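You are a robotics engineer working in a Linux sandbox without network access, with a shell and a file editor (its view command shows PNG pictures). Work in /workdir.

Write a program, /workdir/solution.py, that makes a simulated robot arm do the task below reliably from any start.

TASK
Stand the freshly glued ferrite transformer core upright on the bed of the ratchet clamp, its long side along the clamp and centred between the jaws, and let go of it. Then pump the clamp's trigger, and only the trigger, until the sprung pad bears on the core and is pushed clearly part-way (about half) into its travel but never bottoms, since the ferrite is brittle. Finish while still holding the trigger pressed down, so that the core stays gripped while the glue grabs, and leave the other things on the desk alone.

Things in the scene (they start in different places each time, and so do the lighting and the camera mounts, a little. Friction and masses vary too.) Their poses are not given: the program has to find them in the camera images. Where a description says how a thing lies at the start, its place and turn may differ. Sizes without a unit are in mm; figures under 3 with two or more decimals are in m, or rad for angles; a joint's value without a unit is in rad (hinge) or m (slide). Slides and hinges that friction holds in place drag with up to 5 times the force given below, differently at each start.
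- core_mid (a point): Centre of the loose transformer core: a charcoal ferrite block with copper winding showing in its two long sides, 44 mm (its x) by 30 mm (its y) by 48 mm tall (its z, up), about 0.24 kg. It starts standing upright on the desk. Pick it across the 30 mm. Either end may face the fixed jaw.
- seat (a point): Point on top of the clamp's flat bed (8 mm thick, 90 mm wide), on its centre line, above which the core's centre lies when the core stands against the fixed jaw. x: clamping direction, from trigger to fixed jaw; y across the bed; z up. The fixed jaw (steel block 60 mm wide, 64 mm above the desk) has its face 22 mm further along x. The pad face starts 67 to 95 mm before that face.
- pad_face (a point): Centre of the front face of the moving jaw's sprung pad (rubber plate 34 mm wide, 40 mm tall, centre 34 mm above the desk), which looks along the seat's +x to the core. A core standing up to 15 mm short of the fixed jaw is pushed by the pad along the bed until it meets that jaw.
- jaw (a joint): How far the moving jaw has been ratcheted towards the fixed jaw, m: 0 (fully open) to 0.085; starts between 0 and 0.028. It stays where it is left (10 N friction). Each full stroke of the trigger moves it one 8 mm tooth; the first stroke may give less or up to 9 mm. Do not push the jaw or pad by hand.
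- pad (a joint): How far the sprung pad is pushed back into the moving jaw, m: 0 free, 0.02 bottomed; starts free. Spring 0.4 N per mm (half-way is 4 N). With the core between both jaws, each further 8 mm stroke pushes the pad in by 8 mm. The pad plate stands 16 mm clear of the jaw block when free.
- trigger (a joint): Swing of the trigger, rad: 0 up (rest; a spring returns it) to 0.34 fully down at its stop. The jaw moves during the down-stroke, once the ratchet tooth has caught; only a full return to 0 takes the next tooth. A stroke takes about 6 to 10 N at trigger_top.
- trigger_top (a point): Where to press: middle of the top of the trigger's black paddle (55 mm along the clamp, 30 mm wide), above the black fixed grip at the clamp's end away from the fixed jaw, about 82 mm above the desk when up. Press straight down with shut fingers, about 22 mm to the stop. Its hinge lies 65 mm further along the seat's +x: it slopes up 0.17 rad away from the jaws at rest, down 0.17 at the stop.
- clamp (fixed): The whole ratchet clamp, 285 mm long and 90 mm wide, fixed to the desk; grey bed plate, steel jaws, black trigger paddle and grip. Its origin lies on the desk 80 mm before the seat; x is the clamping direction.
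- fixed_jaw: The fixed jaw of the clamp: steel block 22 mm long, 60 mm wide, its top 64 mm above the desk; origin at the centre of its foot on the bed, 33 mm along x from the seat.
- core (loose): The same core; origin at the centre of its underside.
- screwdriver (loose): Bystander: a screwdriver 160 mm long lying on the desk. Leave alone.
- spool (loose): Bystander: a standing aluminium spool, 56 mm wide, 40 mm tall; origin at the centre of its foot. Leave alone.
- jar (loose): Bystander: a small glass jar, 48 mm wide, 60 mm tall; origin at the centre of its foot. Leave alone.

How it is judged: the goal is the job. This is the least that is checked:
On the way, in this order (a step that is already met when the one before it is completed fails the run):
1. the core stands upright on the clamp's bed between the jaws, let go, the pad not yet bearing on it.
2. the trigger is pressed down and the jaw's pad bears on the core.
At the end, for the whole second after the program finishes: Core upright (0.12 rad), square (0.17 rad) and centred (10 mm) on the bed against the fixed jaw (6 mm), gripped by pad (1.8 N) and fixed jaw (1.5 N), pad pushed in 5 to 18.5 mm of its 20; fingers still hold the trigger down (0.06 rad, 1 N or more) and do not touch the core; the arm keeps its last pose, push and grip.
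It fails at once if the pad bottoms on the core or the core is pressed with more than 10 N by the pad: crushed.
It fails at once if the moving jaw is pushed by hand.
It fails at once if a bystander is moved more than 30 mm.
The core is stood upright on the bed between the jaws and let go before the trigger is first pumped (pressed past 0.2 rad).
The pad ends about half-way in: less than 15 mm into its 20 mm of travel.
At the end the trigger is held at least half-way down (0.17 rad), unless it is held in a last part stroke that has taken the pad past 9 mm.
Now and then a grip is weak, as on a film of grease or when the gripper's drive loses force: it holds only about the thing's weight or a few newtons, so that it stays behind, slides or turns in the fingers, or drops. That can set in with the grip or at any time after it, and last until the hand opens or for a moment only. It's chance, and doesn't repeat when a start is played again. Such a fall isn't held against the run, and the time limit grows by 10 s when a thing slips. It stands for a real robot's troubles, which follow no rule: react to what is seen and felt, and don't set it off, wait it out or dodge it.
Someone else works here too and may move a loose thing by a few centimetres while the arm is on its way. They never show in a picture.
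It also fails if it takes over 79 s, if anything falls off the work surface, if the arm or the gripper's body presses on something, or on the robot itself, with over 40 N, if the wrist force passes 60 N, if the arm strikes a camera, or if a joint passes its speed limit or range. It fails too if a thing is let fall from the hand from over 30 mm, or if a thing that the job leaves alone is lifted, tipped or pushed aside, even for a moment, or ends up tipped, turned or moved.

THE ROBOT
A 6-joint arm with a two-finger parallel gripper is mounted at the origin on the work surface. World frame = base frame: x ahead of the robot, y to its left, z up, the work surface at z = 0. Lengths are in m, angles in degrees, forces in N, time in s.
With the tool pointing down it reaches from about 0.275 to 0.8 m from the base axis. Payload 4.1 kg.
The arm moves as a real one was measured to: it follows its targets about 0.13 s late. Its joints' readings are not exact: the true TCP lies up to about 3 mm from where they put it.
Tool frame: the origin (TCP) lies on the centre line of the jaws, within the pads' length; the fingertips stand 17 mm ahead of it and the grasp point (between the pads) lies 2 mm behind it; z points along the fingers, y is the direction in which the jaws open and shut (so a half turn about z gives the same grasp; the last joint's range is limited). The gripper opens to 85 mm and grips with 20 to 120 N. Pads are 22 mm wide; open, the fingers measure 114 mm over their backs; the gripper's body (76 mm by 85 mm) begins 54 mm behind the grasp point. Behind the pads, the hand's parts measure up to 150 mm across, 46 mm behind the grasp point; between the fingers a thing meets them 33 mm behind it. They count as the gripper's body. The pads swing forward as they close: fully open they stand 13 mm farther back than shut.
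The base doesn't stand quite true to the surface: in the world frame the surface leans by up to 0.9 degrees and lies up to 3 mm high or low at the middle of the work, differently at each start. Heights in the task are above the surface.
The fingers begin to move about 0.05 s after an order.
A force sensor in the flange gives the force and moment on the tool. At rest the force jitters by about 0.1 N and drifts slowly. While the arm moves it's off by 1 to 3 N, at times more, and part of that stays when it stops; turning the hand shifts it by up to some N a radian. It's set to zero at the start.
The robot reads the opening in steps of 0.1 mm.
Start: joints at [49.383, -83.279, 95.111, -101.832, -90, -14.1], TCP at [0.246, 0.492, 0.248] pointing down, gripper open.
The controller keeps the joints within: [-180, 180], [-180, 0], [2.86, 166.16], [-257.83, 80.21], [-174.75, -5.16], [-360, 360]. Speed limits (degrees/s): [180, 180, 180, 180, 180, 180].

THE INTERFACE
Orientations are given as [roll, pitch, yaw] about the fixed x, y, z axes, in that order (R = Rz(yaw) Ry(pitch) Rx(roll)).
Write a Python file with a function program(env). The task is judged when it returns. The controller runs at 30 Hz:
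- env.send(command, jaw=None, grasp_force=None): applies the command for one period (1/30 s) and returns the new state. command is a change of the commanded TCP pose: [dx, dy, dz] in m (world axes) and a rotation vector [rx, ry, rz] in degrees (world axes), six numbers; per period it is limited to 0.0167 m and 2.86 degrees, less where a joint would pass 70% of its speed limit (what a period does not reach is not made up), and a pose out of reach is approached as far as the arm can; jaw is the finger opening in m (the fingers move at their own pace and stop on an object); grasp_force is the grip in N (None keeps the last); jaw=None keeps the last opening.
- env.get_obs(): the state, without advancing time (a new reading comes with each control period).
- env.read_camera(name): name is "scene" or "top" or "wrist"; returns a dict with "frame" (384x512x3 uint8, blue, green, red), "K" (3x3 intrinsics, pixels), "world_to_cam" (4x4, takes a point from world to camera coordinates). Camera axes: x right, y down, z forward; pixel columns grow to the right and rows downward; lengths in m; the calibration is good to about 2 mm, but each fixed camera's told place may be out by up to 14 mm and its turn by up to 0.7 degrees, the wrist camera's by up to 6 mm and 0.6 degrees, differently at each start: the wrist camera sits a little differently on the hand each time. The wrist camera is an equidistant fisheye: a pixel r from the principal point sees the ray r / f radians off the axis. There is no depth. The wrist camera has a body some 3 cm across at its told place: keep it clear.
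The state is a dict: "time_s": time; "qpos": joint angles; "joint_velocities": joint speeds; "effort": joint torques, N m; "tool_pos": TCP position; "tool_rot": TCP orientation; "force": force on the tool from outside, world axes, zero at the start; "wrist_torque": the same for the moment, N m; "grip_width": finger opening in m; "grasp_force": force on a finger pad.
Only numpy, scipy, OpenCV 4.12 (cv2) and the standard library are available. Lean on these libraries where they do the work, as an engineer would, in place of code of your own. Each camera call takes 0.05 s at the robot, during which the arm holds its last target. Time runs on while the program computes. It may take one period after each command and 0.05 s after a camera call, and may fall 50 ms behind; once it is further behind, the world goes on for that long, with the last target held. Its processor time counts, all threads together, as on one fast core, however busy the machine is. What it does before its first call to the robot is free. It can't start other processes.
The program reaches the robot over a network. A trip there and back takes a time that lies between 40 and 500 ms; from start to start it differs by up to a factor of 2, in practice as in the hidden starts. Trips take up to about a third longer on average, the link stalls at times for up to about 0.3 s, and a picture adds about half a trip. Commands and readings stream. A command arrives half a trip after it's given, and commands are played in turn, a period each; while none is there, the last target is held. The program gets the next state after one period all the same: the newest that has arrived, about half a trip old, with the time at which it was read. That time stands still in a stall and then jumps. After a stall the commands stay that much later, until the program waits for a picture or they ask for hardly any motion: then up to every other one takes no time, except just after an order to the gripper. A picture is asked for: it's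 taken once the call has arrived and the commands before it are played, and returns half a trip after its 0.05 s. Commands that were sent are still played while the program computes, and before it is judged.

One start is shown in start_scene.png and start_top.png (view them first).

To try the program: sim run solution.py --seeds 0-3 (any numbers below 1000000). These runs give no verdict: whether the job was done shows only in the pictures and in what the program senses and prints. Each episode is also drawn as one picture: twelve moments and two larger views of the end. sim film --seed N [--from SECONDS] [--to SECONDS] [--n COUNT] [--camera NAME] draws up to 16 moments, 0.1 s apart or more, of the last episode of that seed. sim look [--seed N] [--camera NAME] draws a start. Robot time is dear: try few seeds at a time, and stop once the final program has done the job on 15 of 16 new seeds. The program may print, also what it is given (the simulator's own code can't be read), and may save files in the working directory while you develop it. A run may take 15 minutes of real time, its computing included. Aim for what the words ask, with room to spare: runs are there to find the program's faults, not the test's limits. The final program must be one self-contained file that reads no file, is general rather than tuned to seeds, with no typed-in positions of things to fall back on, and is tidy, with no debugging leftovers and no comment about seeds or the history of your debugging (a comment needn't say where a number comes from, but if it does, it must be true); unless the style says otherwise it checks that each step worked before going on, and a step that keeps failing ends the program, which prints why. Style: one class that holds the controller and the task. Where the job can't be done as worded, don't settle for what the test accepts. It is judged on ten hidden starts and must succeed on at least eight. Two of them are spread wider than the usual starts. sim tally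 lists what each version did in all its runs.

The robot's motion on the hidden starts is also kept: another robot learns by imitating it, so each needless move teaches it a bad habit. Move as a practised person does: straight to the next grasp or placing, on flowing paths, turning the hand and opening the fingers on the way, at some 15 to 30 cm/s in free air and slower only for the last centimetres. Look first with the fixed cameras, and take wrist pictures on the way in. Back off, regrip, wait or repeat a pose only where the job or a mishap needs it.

View /workdir/start_scene.png

View /workdir/start_top.png

```bash
cd /workdir; ls -la; sim --help; sim run --help; sim look --help; sim film --help; nproc; python3 -V
```

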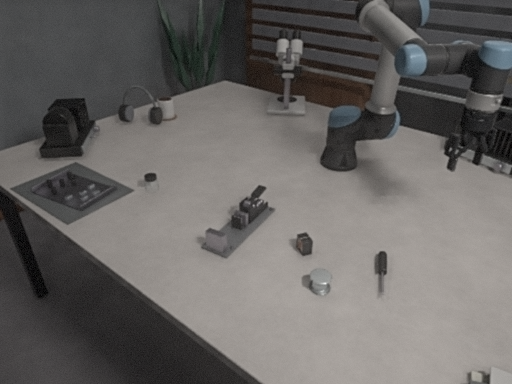

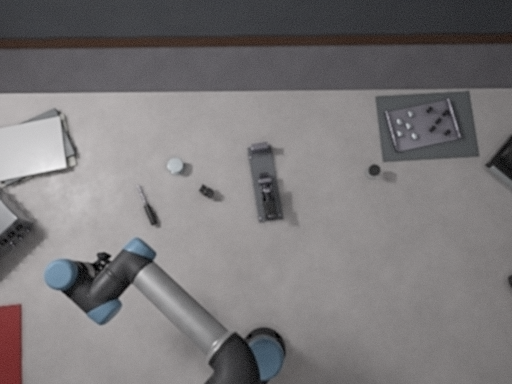

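```text
total 512
drwxr-xr-x  3 agent agent   4096 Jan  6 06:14 .
drwxr-xr-x 23 root  root    4096 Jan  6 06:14 ..
drwxr-xr-x  2 agent agent   4096 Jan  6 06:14 pics
-rw-r--r--  1 agent agent 260733 Jan  1  1970 start_scene.png
-rw-r--r--  1 agent agent 248415 Jan  1  1970 start_top.png
usage: sim [-h] {run,look,film,tally} ...

positional arguments:
  {run,look,film,tally}

options:
  -h, --help            show this help message and exit
usage: sim run [-h] [--seeds SEEDS] [--film] program

positional arguments:
  program

options:
  -h, --help     show this help message and exit
  --seeds SEEDS
  --film
usage: sim look [-h] [--seed SEED] [--camera CAMERA]

options:
  -h, --help       show this help message and exit
  --seed SEED
  --camera CAMERA
usage: sim film [-h] [--seed SEED] [--from START] [--to STOP] [--n N]
                [--camera CAMERA]

options:
  -h, --help       show this help message and exit
  --seed SEED
  --from START
  --to STOP
  --n N
  --camera CAMERA
4
Python 3.13.15
```

```bash
cd /workdir; for s in 0 1 2 3 4 5 6 7; do sim look --seed $s --camera top; done; sim look --seed 0 --camera wrist; sim look --seed 0; ls pics; sim tally; python3 -c "import cv2,scipy,numpy;print(cv2.__version__,scipy.__version__,numpy.__version__)"; pip list 2>/dev/null
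```

```text
picture: /workdir/pics/look_1.png
picture: /workdir/pics/look_2.png
picture: /workdir/pics/look_3.png
picture: /workdir/pics/look_4.png
picture: /workdir/pics/look_5.png
picture: /workdir/pics/look_6.png
picture: /workdir/pics/look_7.png
picture: /workdir/pics/look_8.png
picture: /workdir/pics/look_9.png
picture: /workdir/pics/look_10.png
look_1.png
look_10.png
look_2.png
look_3.png
look_4.png
look_5.png
look_6.png
look_7.png
look_8.png
look_9.png
no runs yet
4.12.0 1.16.1 2.3.5
```

```bash
cd /workdir; python3 -c "
import cv2,numpy as np
im=[cv2.imread(f'pics/look_{i}.png') for i in range(1,11)]
print([i.shape for i in im])
cv2.imwrite('m.png',np.vstack([np.hstack(im[0:3]),np.hstack(im[3:6]),np.hstack(im[6:9])]))
"
```

View /workdir/m.png

```text
[(384, 512, 3), (384, 512, 3), (384, 512, 3), (384, 512, 3), (384, 512, 3), (384, 512, 3), (384, 512, 3), (384, 512, 3), (384, 512, 3), (384, 512, 3)]
```

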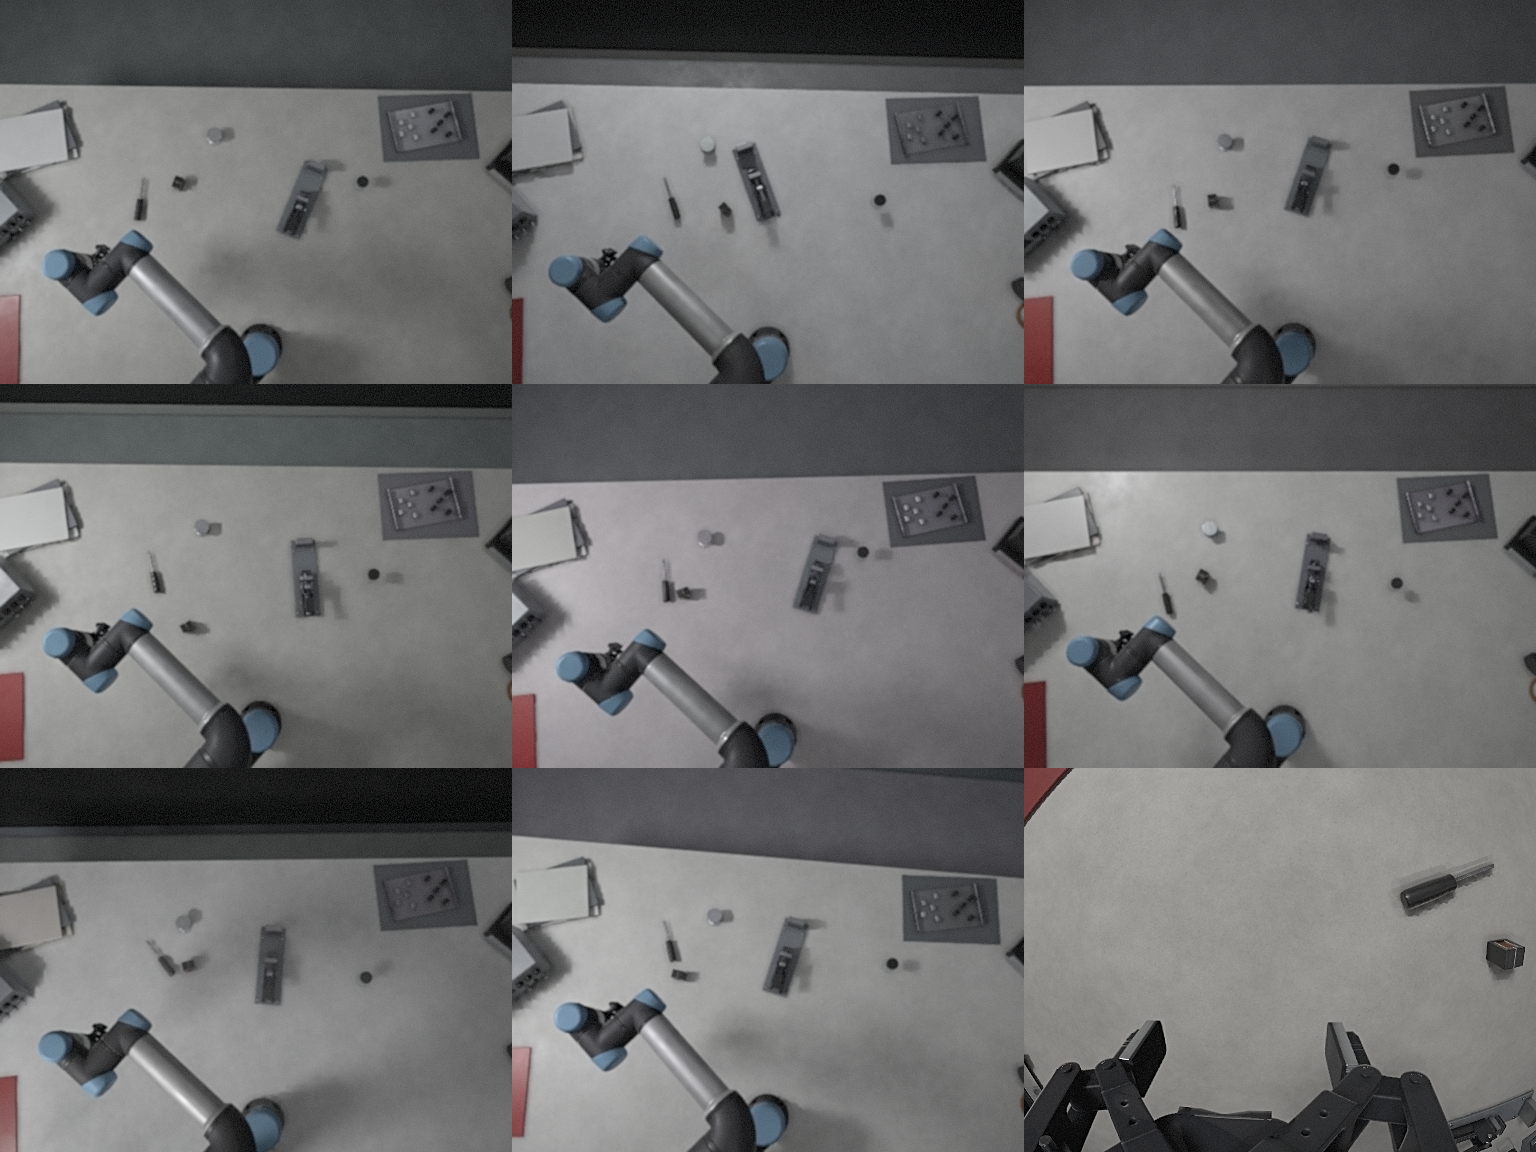

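```bash
cd /workdir; mkdir -p data; cat > grab.py <<'E'
import pickle,time,os,numpy as np
def program(env):
    o=env.get_obs(); d={'obs':o}
    for n in ('top','scene','wrist'):
        d[n]=env.read_camera(n); print(n,env.get_obs()['time_s'])
    i=len([f for f in os.listdir('data') if f.startswith('g')])
    pickle.dump(d,open('data/g%d_%d.pkl'%(i,int(d['top']['frame'].sum())%100000),'wb'))
    np.set_printoptions(precision=4,suppress=True)
    print(o)
    for n in ('top','scene','wrist'): print(n,d[n].keys(),d[n]['K'],np.linalg.inv(d[n]['world_to_cam']))
E
sim run grab.py --seeds 0-1; ls data pics
```

```text
seed 0: ran (1.99 s)
  peaks (forces smoothed over 0.04 s; joint_speed as a share of its limit): {'wrist_N': 0.03, 'joint_speed': 0.0}
  printed:
    top 0.175
    scene 0.4083
    wrist 0.625
    {'time_s': 0.0, 'qpos': array([  49.3832,  -83.2794,   95.1115, -101.8316,  -90.0002,  -14.1009]), 'joint_velocities': array([ 0.0773, -0.0435, -0.1959, -0.0536, -0.1551, -0.0035]), 'effort': array([ -0.065 , -28.2349, -22.6483,  -2.5088,  -0.0087,   0.0015]), 'tool_pos': array([0.2455, 0.4921, 0.2483]), 'tool_rot': array([179.9999,   0.0005,  63.4842]), 'force': array([0., 0., 0.]), 'wrist_torque': array([-0.    , -0.0006,  0.0004]), 'grasp_force': 0.0, 'grip_width': 0.085396}
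    top dict_keys(['frame', 'K', 'world_to_cam']) [[469.2684   0.     261.072 ]
     [  0.     469.2684 194.1011]
     [  0.       0.       1.    ]] [[ 0.0052 -0.9827  0.1851  0.2148]
     [-1.     -0.0037  0.0083 -0.012 ]
     [-0.0074 -0.1851 -0.9827  1.6984]
     [ 0.      0.      0.      1.    ]]
    scene dict_keys(['frame', 'K', 'world_to_cam']) [[403.2301   0.     258.5824]
     [  0.     403.2301 195.5025]
     [  0.       0.       1.    ]] [[-0.6115  0.4287 -0.6651  1.3267]
     [ 0.791   0.3531 -0.4996  0.6171]
     [ 0.0207 -0.8316 -0.555   0.7602]
     [ 0.      0.      0.      1.    ]]
    wrist dict_keys(['frame', 'K', 'world_to_cam']) [[297.3186   0.     253.5897]
     [  0.     297.3186 190.9422]
     [  0.       0.       1.    ]] [[ 0.8948 -0.4234 -0.1415  0.2999]
     [-0.4464 -0.8491 -0.2824  0.5558]
     [-0.0006  0.3158 -0.9488  0.3738]
     [ 0.      0.      0.      1.    ]]
seed 1: ran (1.78 s)
  peaks (forces smoothed over 0.04 s; joint_speed as a share of its limit): {'wrist_N': 0.03, 'joint_speed': 0.0}
  printed:
    top 0.125
    scene 0.275
    wrist 0.4417
    {'time_s': 0.0, 'qpos': array([  49.3832,  -83.2794,   95.1108, -101.8322,  -90.0002,  -14.1003]), 'joint_velocities': array([-0.0259,  0.0264, -0.1434, -0.0244,  0.1948,  0.1602]), 'effort': array([ -0.3969, -27.6584, -22.7323,  -2.5327,  -0.0099,   0.0034]), 'tool_pos': array([0.2455, 0.4921, 0.2483]), 'tool_rot': array([179.9996,  -0.0008,  63.4835]), 'force': array([0., 0., 0.]), 'wrist_torque': array([0.0074, 0.0049, 0.0028]), 'grasp_force': 0.0, 'grip_width': 0.085396}
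    top dict_keys(['frame', 'K', 'world_to_cam']) [[469.2684   0.     261.072 ]
     [  0.     469.2684 194.1011]
     [  0.       0.       1.    ]] [[ 0.0146 -0.9838  0.1785  0.2246]
     [-0.9998 -0.0168 -0.011   0.0273]
     [ 0.0138 -0.1783 -0.9839  1.6749]
     [ 0.      0.      0.      1.    ]]
    scene dict_keys(['frame', 'K', 'world_to_cam']) [[403.2301   0.     258.5824]
     [  0.     403.2301 195.5025]
     [  0.       0.       1.    ]] [[-0.6349  0.4355 -0.6382  1.3233]
     [ 0.7726  0.3485 -0.5307  0.6471]
     [-0.0087 -0.83   -0.5577  0.7348]
     [ 0.      0.      0.      1.    ]]
    wrist dict_keys(['frame', 'K', 'world_to_cam']) [[297.3186   0.     253.5897]
     [  0.     297.3186 190.9422]
     [  0.       0.       1.    ]] [[ 0.8948 -0.4234 -0.1415  0.2999]
     [-0.4464 -0.8491 -0.2824  0.5558]
     [-0.0006  0.3158 -0.9488  0.3738]
     [ 0.      0.      0.      1.    ]]
2 run
data:
g0_90270.pkl
g1_44212.pkl

pics:
look_1.png
look_10.png
look_2.png
look_3.png
look_4.png
look_5.png
look_6.png
look_7.png
look_8.png
look_9.png
```

```bash
cd /workdir; cat > explore.py <<'E'
import pickle,numpy as np
from scipy.spatial.transform import Rotation as Rot
def program(env):
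    o=env.get_obs(); top=env.read_camera('top')
    def bp(u,v,z):
        T=np.linalg.inv(top['world_to_cam']); d=T[:3,:3]@np.linalg.solve(top['K'],[u,v,1.]); return T[:3,3]+d*(z-T[2,3])/d[2]
    core=bp(179,183,.03); a=bp(288,235,.008); b=bp(315,166,.06)
    print(core,a,b)
    yaw=np.degrees(np.arctan2(*(b-a)[1::-1])); ex=np.array([np.cos(np.radians(yaw)),np.sin(np.radians(yaw)),0]); ey=np.array([-ex[1],ex[0],0])
    st={'p':o['tool_pos'].copy(),'R':Rot.from_euler('xyz',o['tool_rot'],degrees=True)}
    shots=[]
    def go(p,y,jaw=None,pitch=0):
        R=Rot.from_euler('xyz',[180,pitch,y],degrees=True); dp=np.array(p)-st['p']; dr=(R*st['R'].inv()).as_rotvec(degrees=True)
        n=int(30*max(np.linalg.norm(dp)/.2,np.linalg.norm(dr)/40,.5)); t=np.linspace(0,1,n+1); s=np.diff(3*t*t-2*t**3)
        for k in s: env.send(np.r_[dp*k,dr*k],jaw=jaw)
        st['p']=np.array(p);st['R']=R
        for k in range(9): env.send(np.zeros(6))
        c=env.read_camera('wrist'); c['obs']=env.get_obs(); shots.append(c)
    Z=lambda p,z:np.array([p[0],p[1],z])
    go(Z(core,.14),40); go(Z(core,.08),40); go(Z(core,.08),-20)
    go(Z(b-ex*.04+ey*.1,.12),yaw)
    go(Z(b-ex*.04,.11),yaw); go(Z(b-ex*.11,.12),yaw,0.0); go(Z(a+ex*.03,.125),yaw); go(Z(a-ex*.06,.125),yaw)
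    m=(a+b)/2
    go(Z(m+ey*.02,.13),yaw+90,.085)
    go(Z(m+ey*.07-ex*.05,.07),yaw+90,pitch=25)
    go(Z(m+ey*.09+ex*.06,.06),yaw+90,pitch=25)
    pickle.dump(shots,open('data/e0.pkl','wb'))
E
sim run explore.py --seeds 0; cat > dump.py <<'E'
import pickle,sys,cv2,numpy as np
s=pickle.load(open(sys.argv[1],'rb'))
ids=[int(i) for i in sys.argv[2].split(',')]
im=[cv2.resize((255*(s[i]['frame']/255.)**.7).astype('uint8'),None,fx=2,fy=2,interpolation=cv2.INTER_CUBIC) for i in ids]
if len(im)%2: im.append(im[0]*0)
cv2.imwrite(sys.argv[3],np.vstack([np.hstack(im[i:i+2]) for i in range(0,len(im),2)]))
E
python3 dump.py data/e0.pkl 0,1,2,3 a.png;python3 dump.py data/e0.pkl 4,5,6,7 b.png;python3 dump.py data/e0.pkl 8,9,10 c.png
```

View /workdir/a.png

View /workdir/b.png

View /workdir/c.png

```text
seed 0: ran (18.81 s)
  peaks (forces smoothed over 0.04 s; joint_speed as a share of its limit): {'wrist_N': 1.75, 'joint_speed': 0.33}
  printed:
    [0.56907508 0.30094307 0.03      ] [ 0.38358366 -0.09560449  0.008     ] [ 0.62684741 -0.1912764   0.06      ]
seed 0 drawn, picture: /workdir/pics/film_3_0.png
1 run
```

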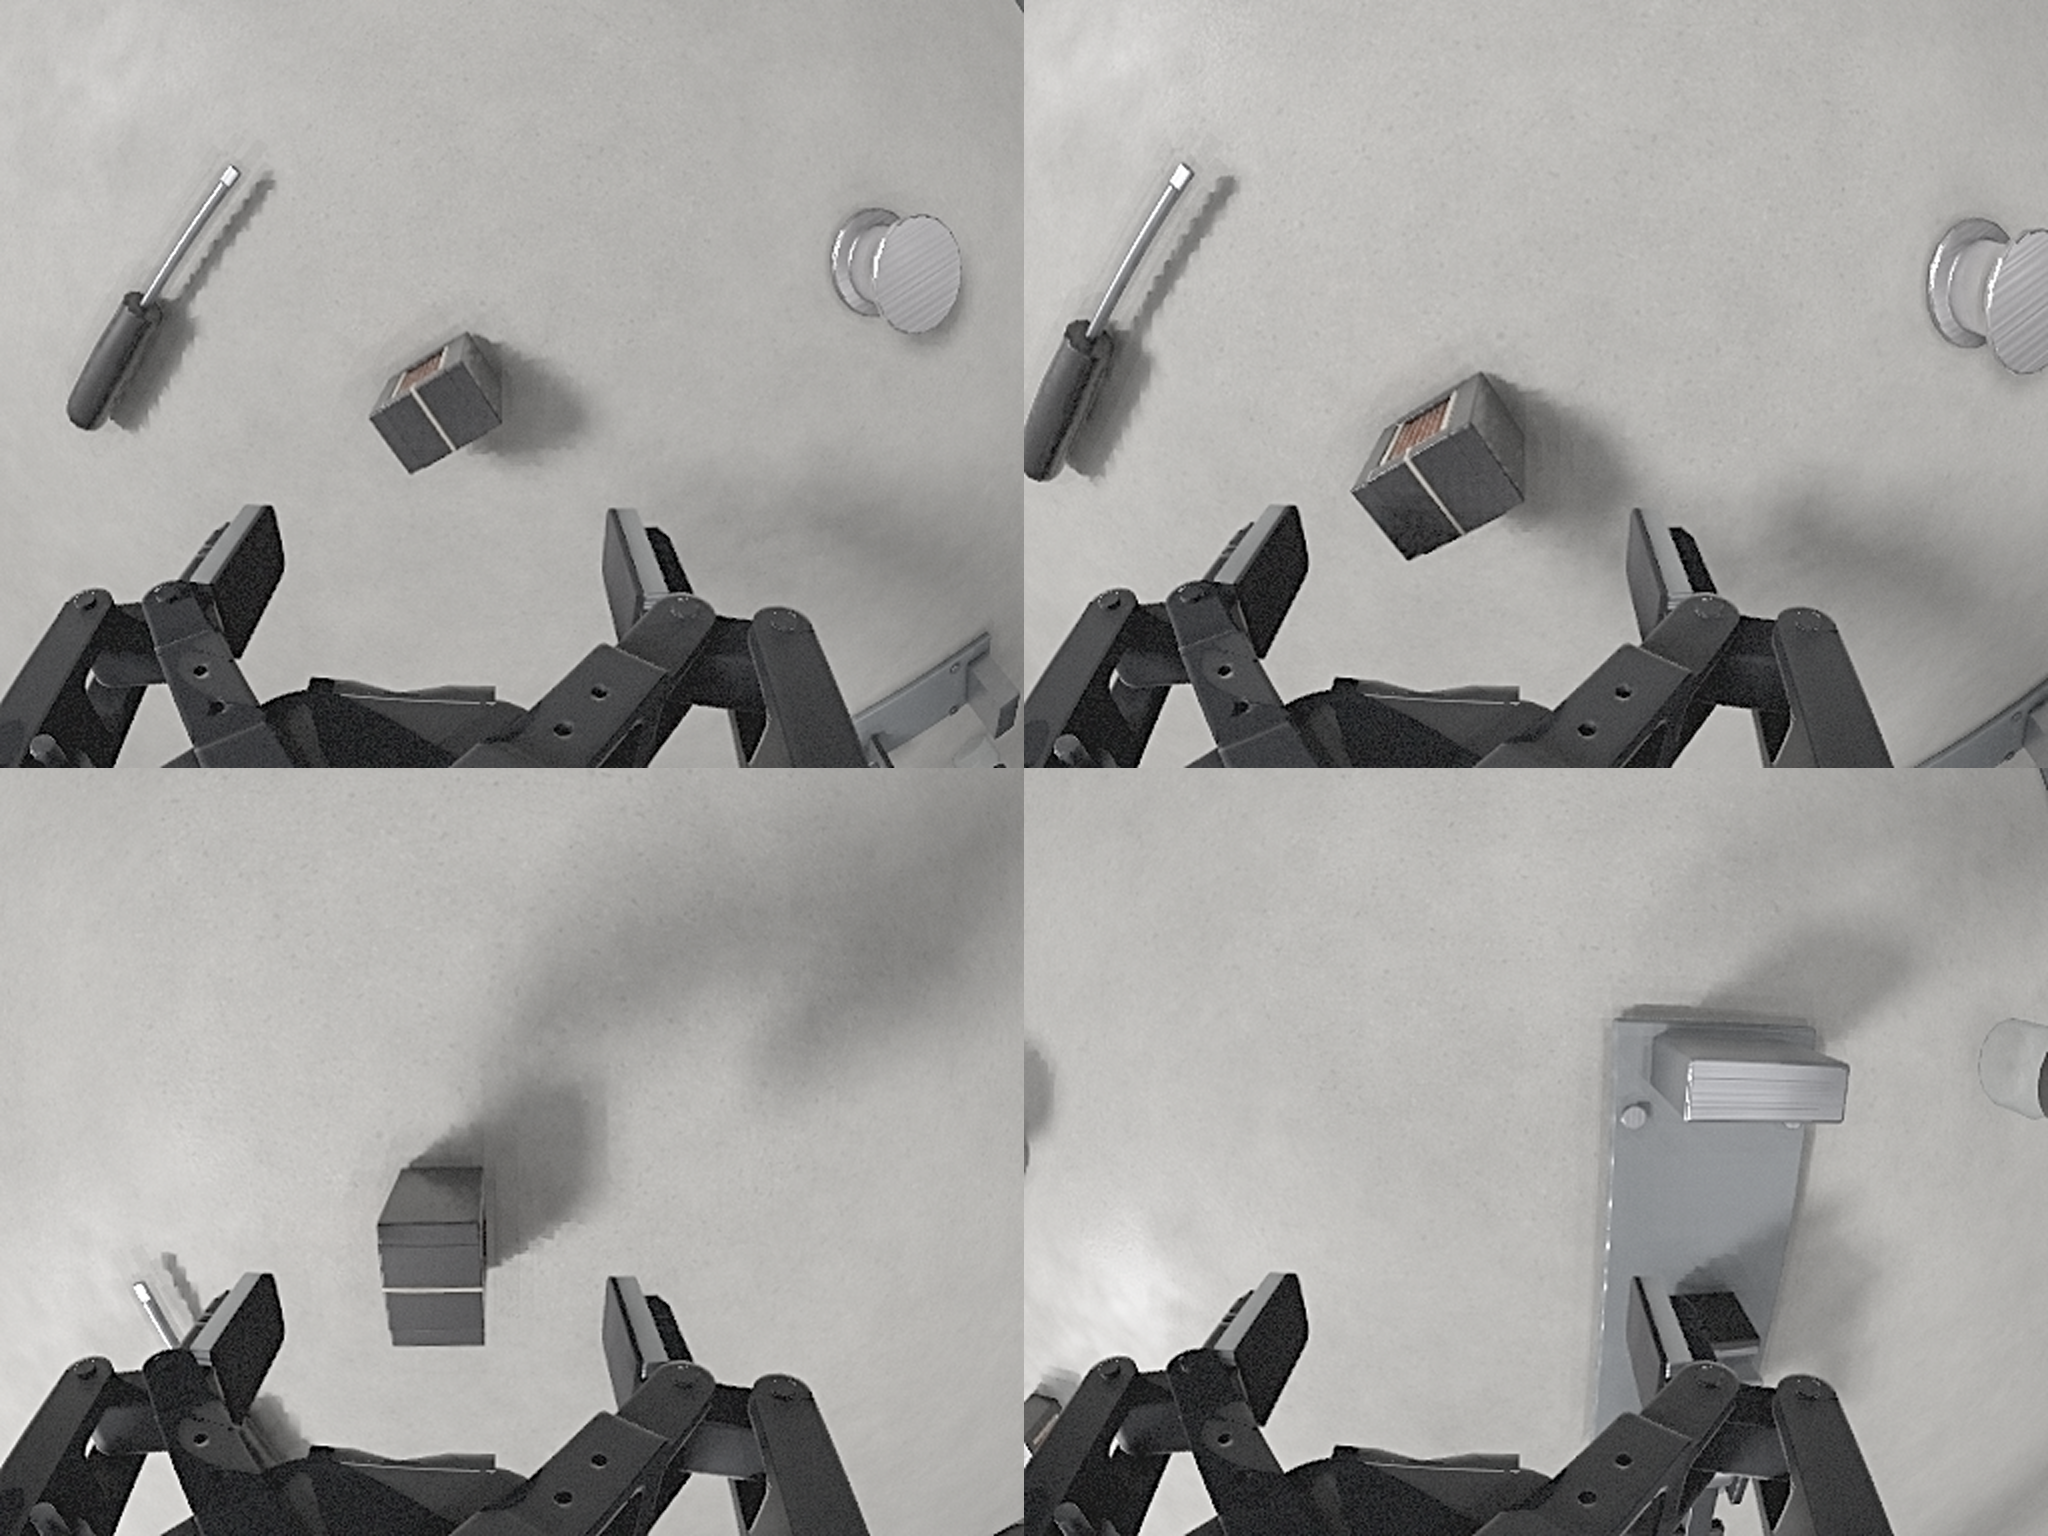

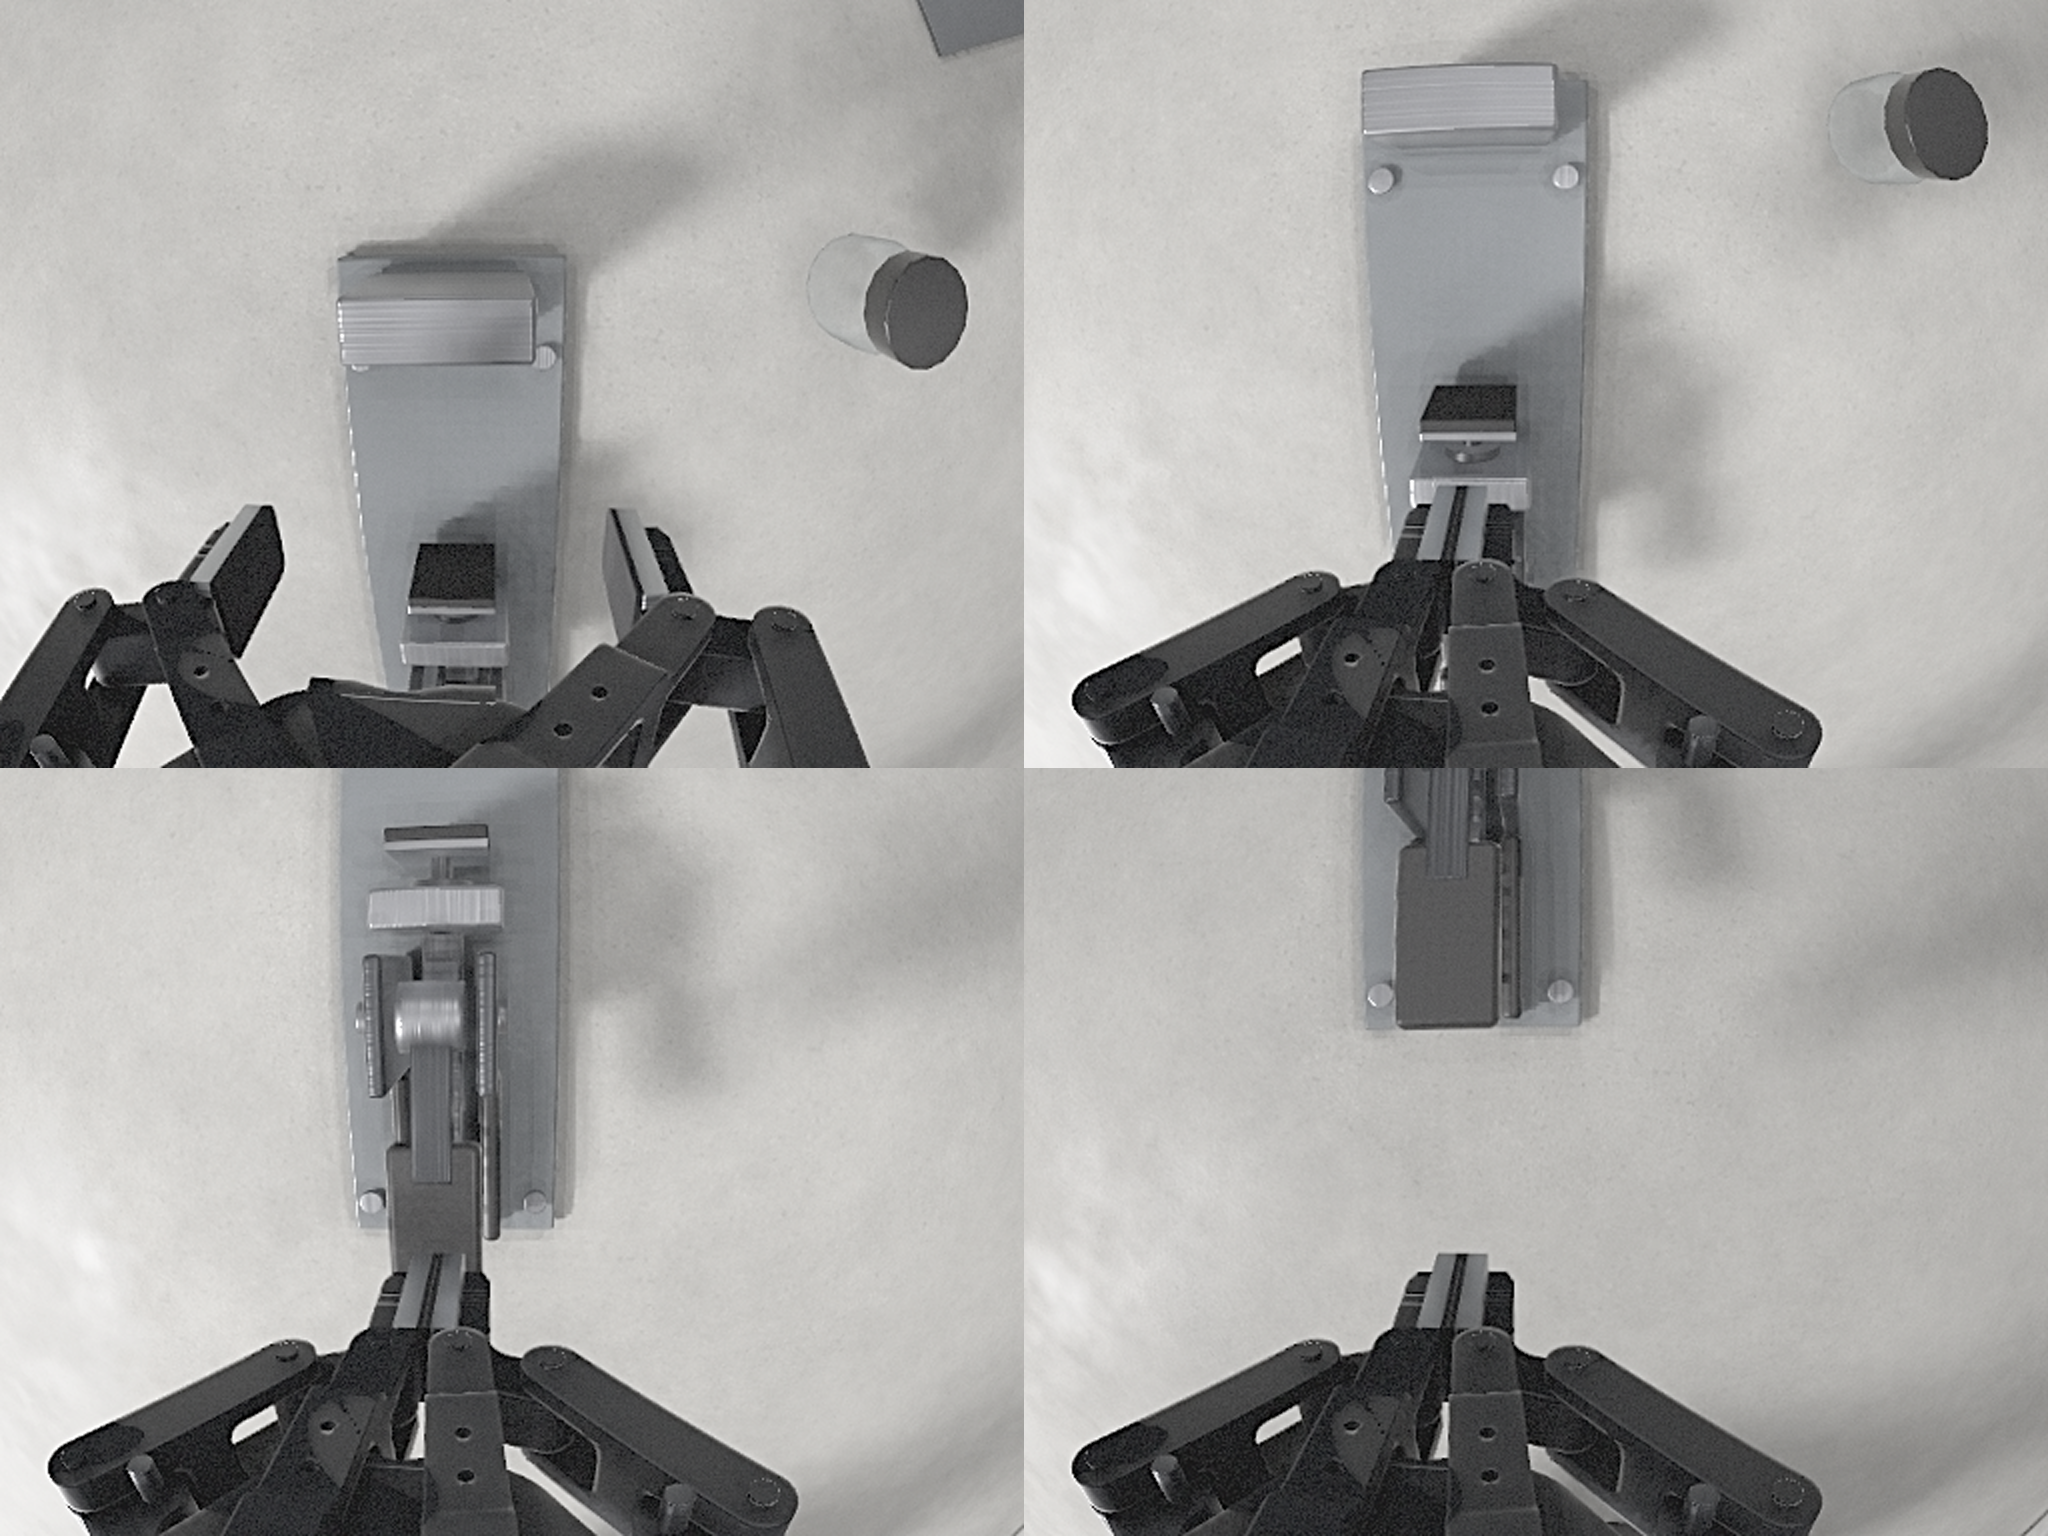

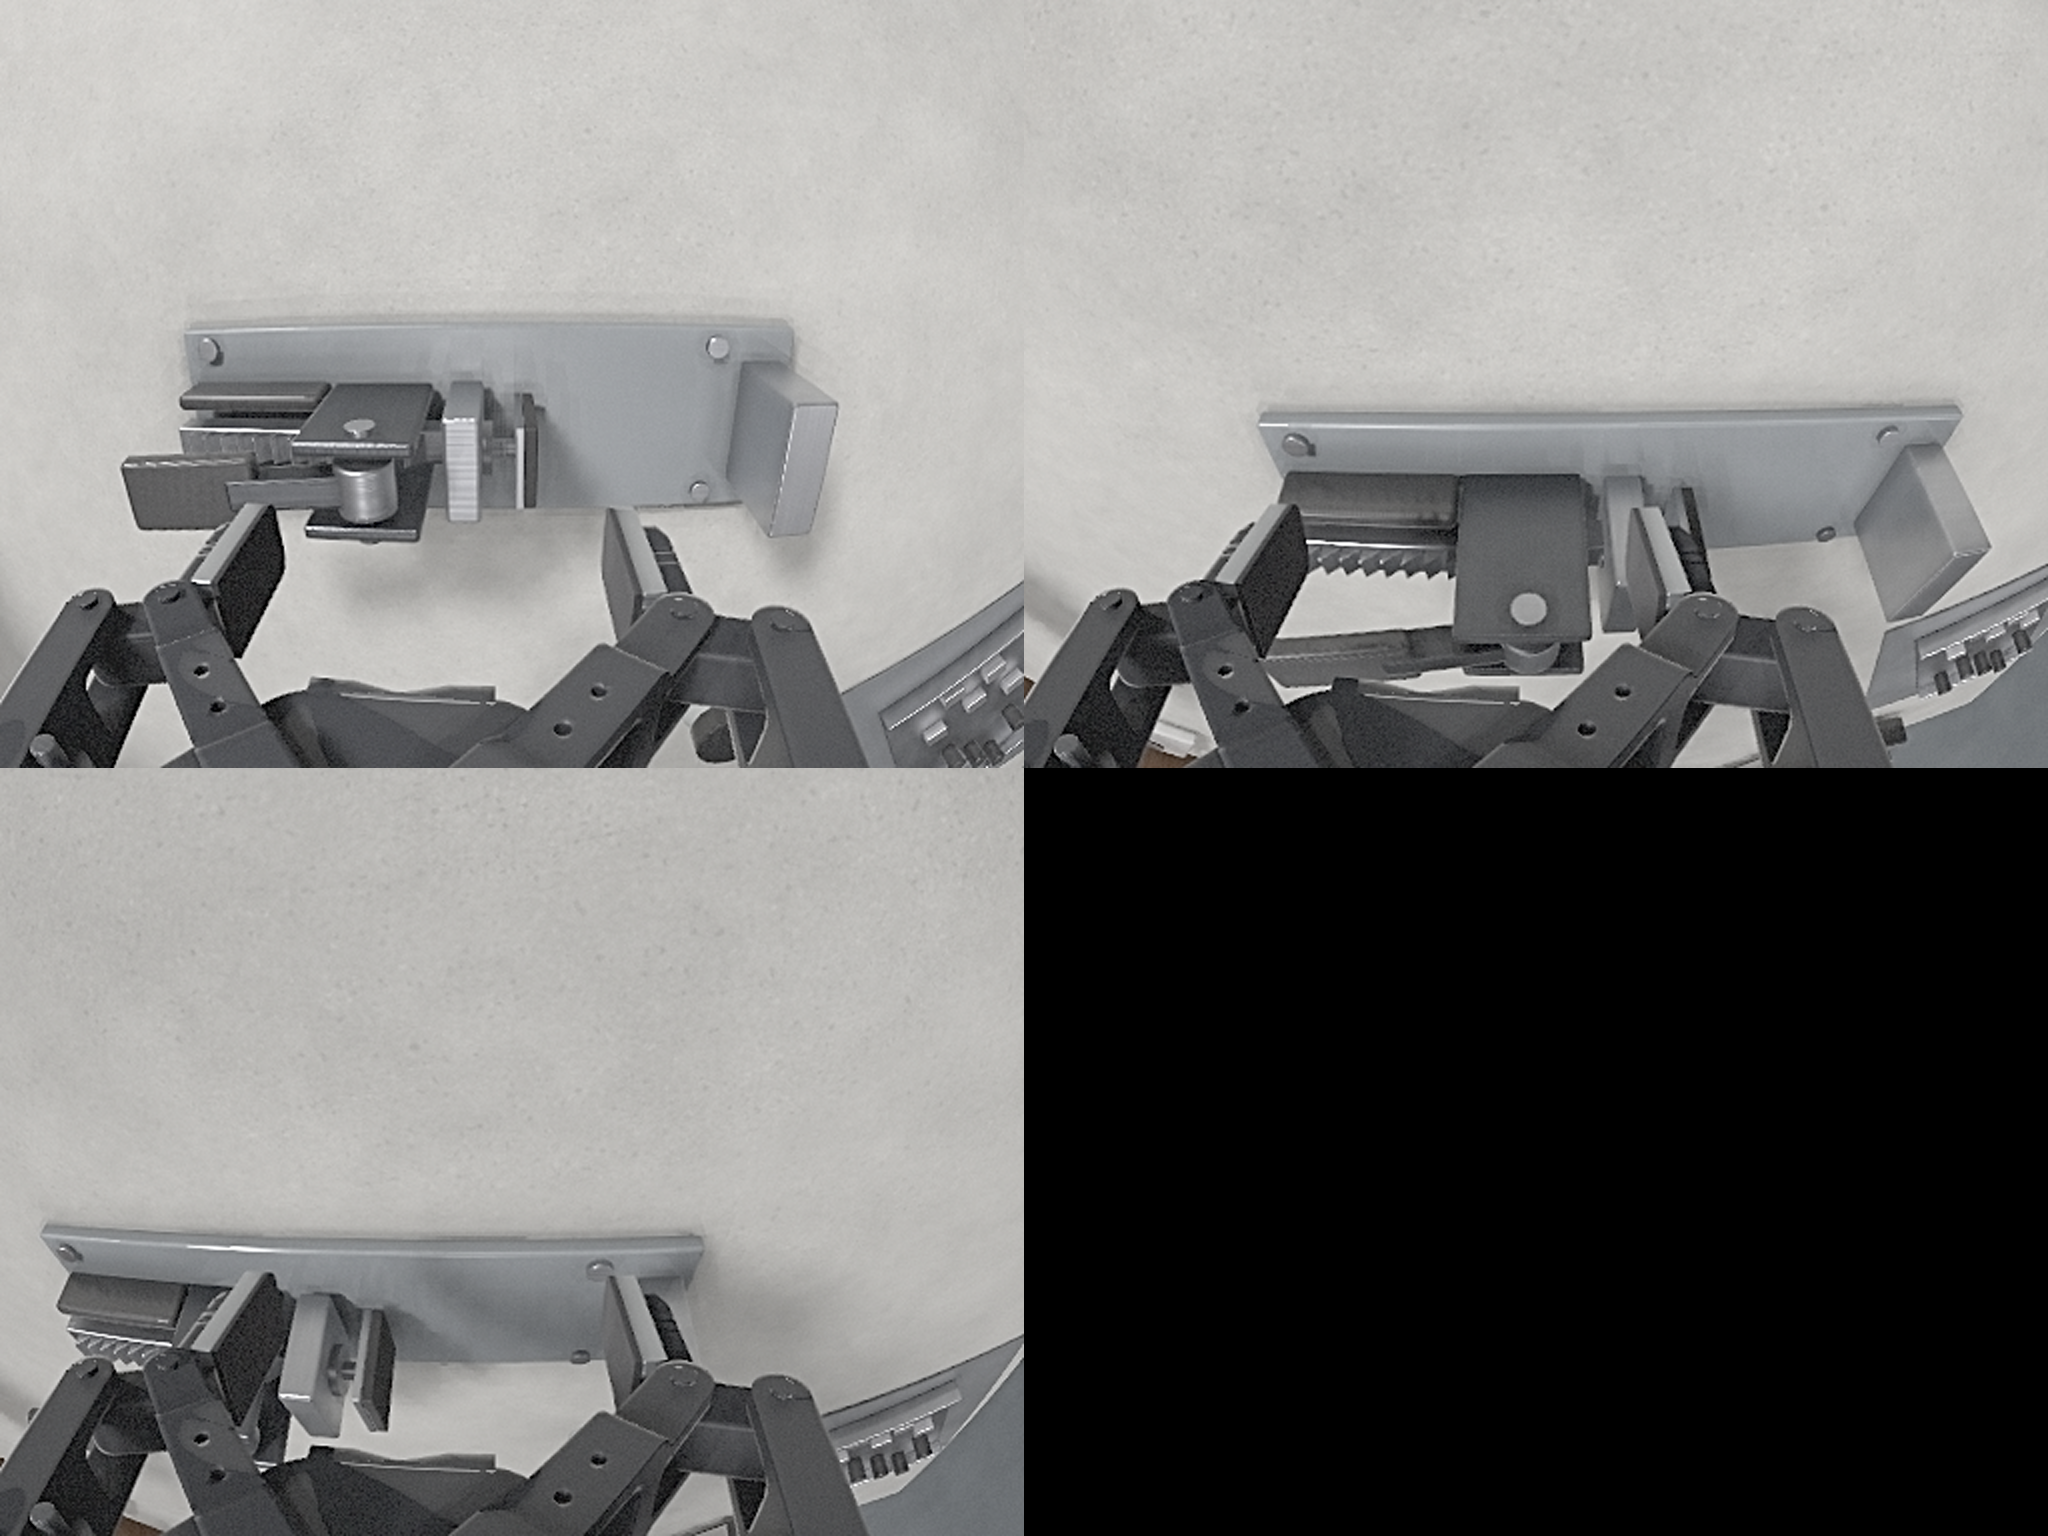

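```bash
cd /workdir; cat > ba.py <<'E'
import pickle,numpy as np
from scipy.optimize import least_squares
from scipy.spatial.transform import Rotation as Rot
np.set_printoptions(precision=2,suppress=True)
S=pickle.load(open('data/e0.pkl','rb'))
off={3:(1024,768),4:(0,0),5:(1024,0),6:(0,768),7:(1024,768),8:(0,0),9:(1024,0)}
O={3:dict(J1=(1690,1062),J2=(1847,1064),J3=(1845,1122),J4=(1685,1120),B1=(1617,1020),B2=(1813,1027),b1=(1634,1116)),
4:dict(J1=(339,298),J2=(535,298),J3=(535,363),J4=(341,364),B1=(339,258),B2=(566,256),b2=(546,356),P1=(409,599),P2=(495,599),P4=(409,613),P3=(495,614),K1=(402,645),K2=(507,645),K4=(402,664),K3=(507,666)),
5:dict(J1=(1363,72),J2=(1555,65),J3=(1555,127),J4=(1364,134),b1=(1380,180),b2=(1566,176),P1=(1421,424),P2=(1517,424),P4=(1421,440),P3=(1517,440),K1=(1411,479),K2=(1528,479)),
6:dict(P1=(386,828),P2=(488,826),P4=(386,850),P3=(488,850),K1=(370,889),K2=(502,887),K4=(369,928),K3=(501,927),b4=(371,1202),b3=(534,1202),B4=(359,1228),B3=(553,1227),T1=(388,1146),T2=(478,1144),H1=(372,956),H2=(487,954),H4=(377,1096)),
7:dict(T1=(1400,845),T2=(1497,843),T3=(1497,1027),T4=(1397,1028),b4=(1380,994),b3=(1560,991),B4=(1367,1028),B3=(1581,1025)),
8:dict(b4=(209,349),b1=(717,347),b2=(699,490),B4=(186,333),B1=(793,330),J4=(795,405),J1=(837,403),J2=(812,534),J3=(772,537),K4=(444,408),K1=(479,408),K2=(478,520),K3=(449,520),P4=(517,428),P3=(520,508),P1=(535,428),P2=(537,505),T4=(122,462),T1=(250,459),T3=(137,529),H1=(410,448),H4=(294,447),H2=(420,536)),
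9:dict(b4=(1294,443),b1=(1888,434),b2=(1824,534))}
known=dict(J1=(44,30,64),J2=(44,-30,64),J3=(22,-30,64),J4=(22,30,64))
names=sorted({k for o in O.values() for k in o})
def proj(s,P,cal):
    T=s['world_to_cam'];c=P@T[:3,:3].T+T[:3,3]; c=Rot.from_rotvec(cal[3:],degrees=True).apply(c-cal[:3]/1000)
    r=np.hypot(c[...,0],c[...,1]);return c[...,:2]*(np.arctan2(r,c[...,2])/r)[...,None]*s['K'][0,0]+s['K'][:2,2]
def res(x):
    cal=x[:6];R=Rot.from_euler('xyz',x[9:12],degrees=True);pts=dict(zip(names,x[12:].reshape(-1,3)));r=[]
    for i,o in O.items():
        for k,uv in o.items(): r+=list(proj(S[i],(R.apply(pts[k])+x[6:9])/1000,cal)-((np.array(uv)-off[i]+.5)/2-.5))
    for k in known: r+=list((pts[k]-known[k])*1)
    for k in ('B1','B2','B3','B4'): r+=[(pts[k][2]-8)*2]
    r+=[(pts['B3'][1]+pts['B4'][1])*3]
    return np.r_[r,cal[:3]/4,cal[3:]/.4]
x=np.r_[np.zeros(6),600,-180,0,0,0,-21,np.tile([-60,0,30],len(names))]
f=least_squares(res,x,loss='soft_l1');x=f.x
print(x[:12],np.std(f.fun))
for k,p in zip(names,x[12:].reshape(-1,3)):print(k,p)
g=pickle.load(open('data/g0_90270.pkl','rb'));o=g['obs'];T=np.eye(4);T[:3,:3]=Rot.from_euler('xyz',o['tool_rot'],degrees=True).as_matrix();T[:3,3]=o['tool_pos']
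np.set_printoptions(precision=5);print(np.linalg.inv(g['wrist']['world_to_cam']@T))
for s in S:
    o=s['obs'];T[:3,:3]=Rot.from_euler('xyz',o['tool_rot'],degrees=True).as_matrix();T[:3,3]=o['tool_pos'];print(np.linalg.inv(s['world_to_cam']@T)[:3,3],o['force'],o['grip_width'])
E
python3 ba.py; for s in $(seq 0 23); do sim look --seed $s --camera wrist; done | tail -1;  for s in $(seq 8 23); do sim look --seed $s --camera top; done | tail -1
```

```text
[  -3.39   -2.02   -0.3    -0.35   -0.41   -0.54  600.76 -177.72    1.29
   -0.37    0.2   -21.99] 0.7534972752020591
B1 [49.36 44.35  7.91]
B2 [ 49.88 -43.06   7.93]
B3 [-233.28  -43.91    7.96]
B4 [-233.75   43.91    8.02]
H1 [-116.24   16.93   73.28]
H2 [-115.86  -17.16   74.08]
H4 [-158.22   16.77   73.39]
J1 [42.77 29.02 64.02]
J2 [ 43.09 -28.99  63.98]
J3 [ 23.28 -29.27  64.59]
J4 [22.88 29.19 64.18]
K1 [-93.98  20.91  57.77]
K2 [-94.45 -21.08  56.41]
K3 [-106.87  -21.06   56.33]
K4 [-106.58   22.25   55.48]
P1 [-73.5   16.34  54.57]
P2 [-73.09 -16.67  53.56]
P3 [-80.38 -16.83  53.7 ]
P4 [-80.27  16.59  54.45]
T1 [-173.31   13.54   77.71]
T2 [-173.32  -14.     74.92]
T3 [-226.32  -14.5    85.95]
T4 [-226.14   13.49   84.71]
b1 [10.03 36.63  9.99]
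b2 [ 10.08 -36.03   8.7 ]
b3 [-219.75  -35.11   10.17]
b4 [-220.17   36.92   10.75]
[[ 0.00003 -0.94881 -0.31584  0.08121]
 [ 1.       0.0002  -0.00053  0.0202 ]
 [ 0.00057 -0.31584  0.94881 -0.12554]
 [ 0.       0.       0.       1.     ]]
[ 0.08118  0.02016 -0.12553] [ 2.0515  -0.5599  -0.72882] 0.085396
[ 0.0812   0.0202  -0.12556] [ 1.26194 -0.31873 -0.06653] 0.085396
[ 0.0812   0.02018 -0.12553] [ 4.74635 -6.17243  0.15994] 0.085396
[ 0.08119  0.02018 -0.12553] [ 4.78285 -5.67068 -0.32254] 0.085396
[ 0.08121  0.02013 -0.12554] [ 4.00452 -6.04288 -0.01068] 0.085396
[ 0.08136  0.02019 -0.12559] [ 5.62758 -5.85675 -0.26476] 0.0
[ 0.08131  0.02019 -0.12559] [ 4.25523 -6.66372 -0.7386 ] 0.0
[ 0.08132  0.0202  -0.12561] [ 3.92365 -5.62076 -0.19525] 0.0
[ 0.0812   0.0202  -0.12553] [-1.63822  0.38579  0.33049] 0.084952
[ 0.08115  0.02021 -0.1256 ] [-1.21615 -0.89475 -1.89556] 0.084952
[ 0.08117  0.01997 -0.12547] [-1.69152 -1.1075  -2.60405] 0.084952
picture: /workdir/pics/look_34.png
picture: /workdir/pics/look_50.png
```

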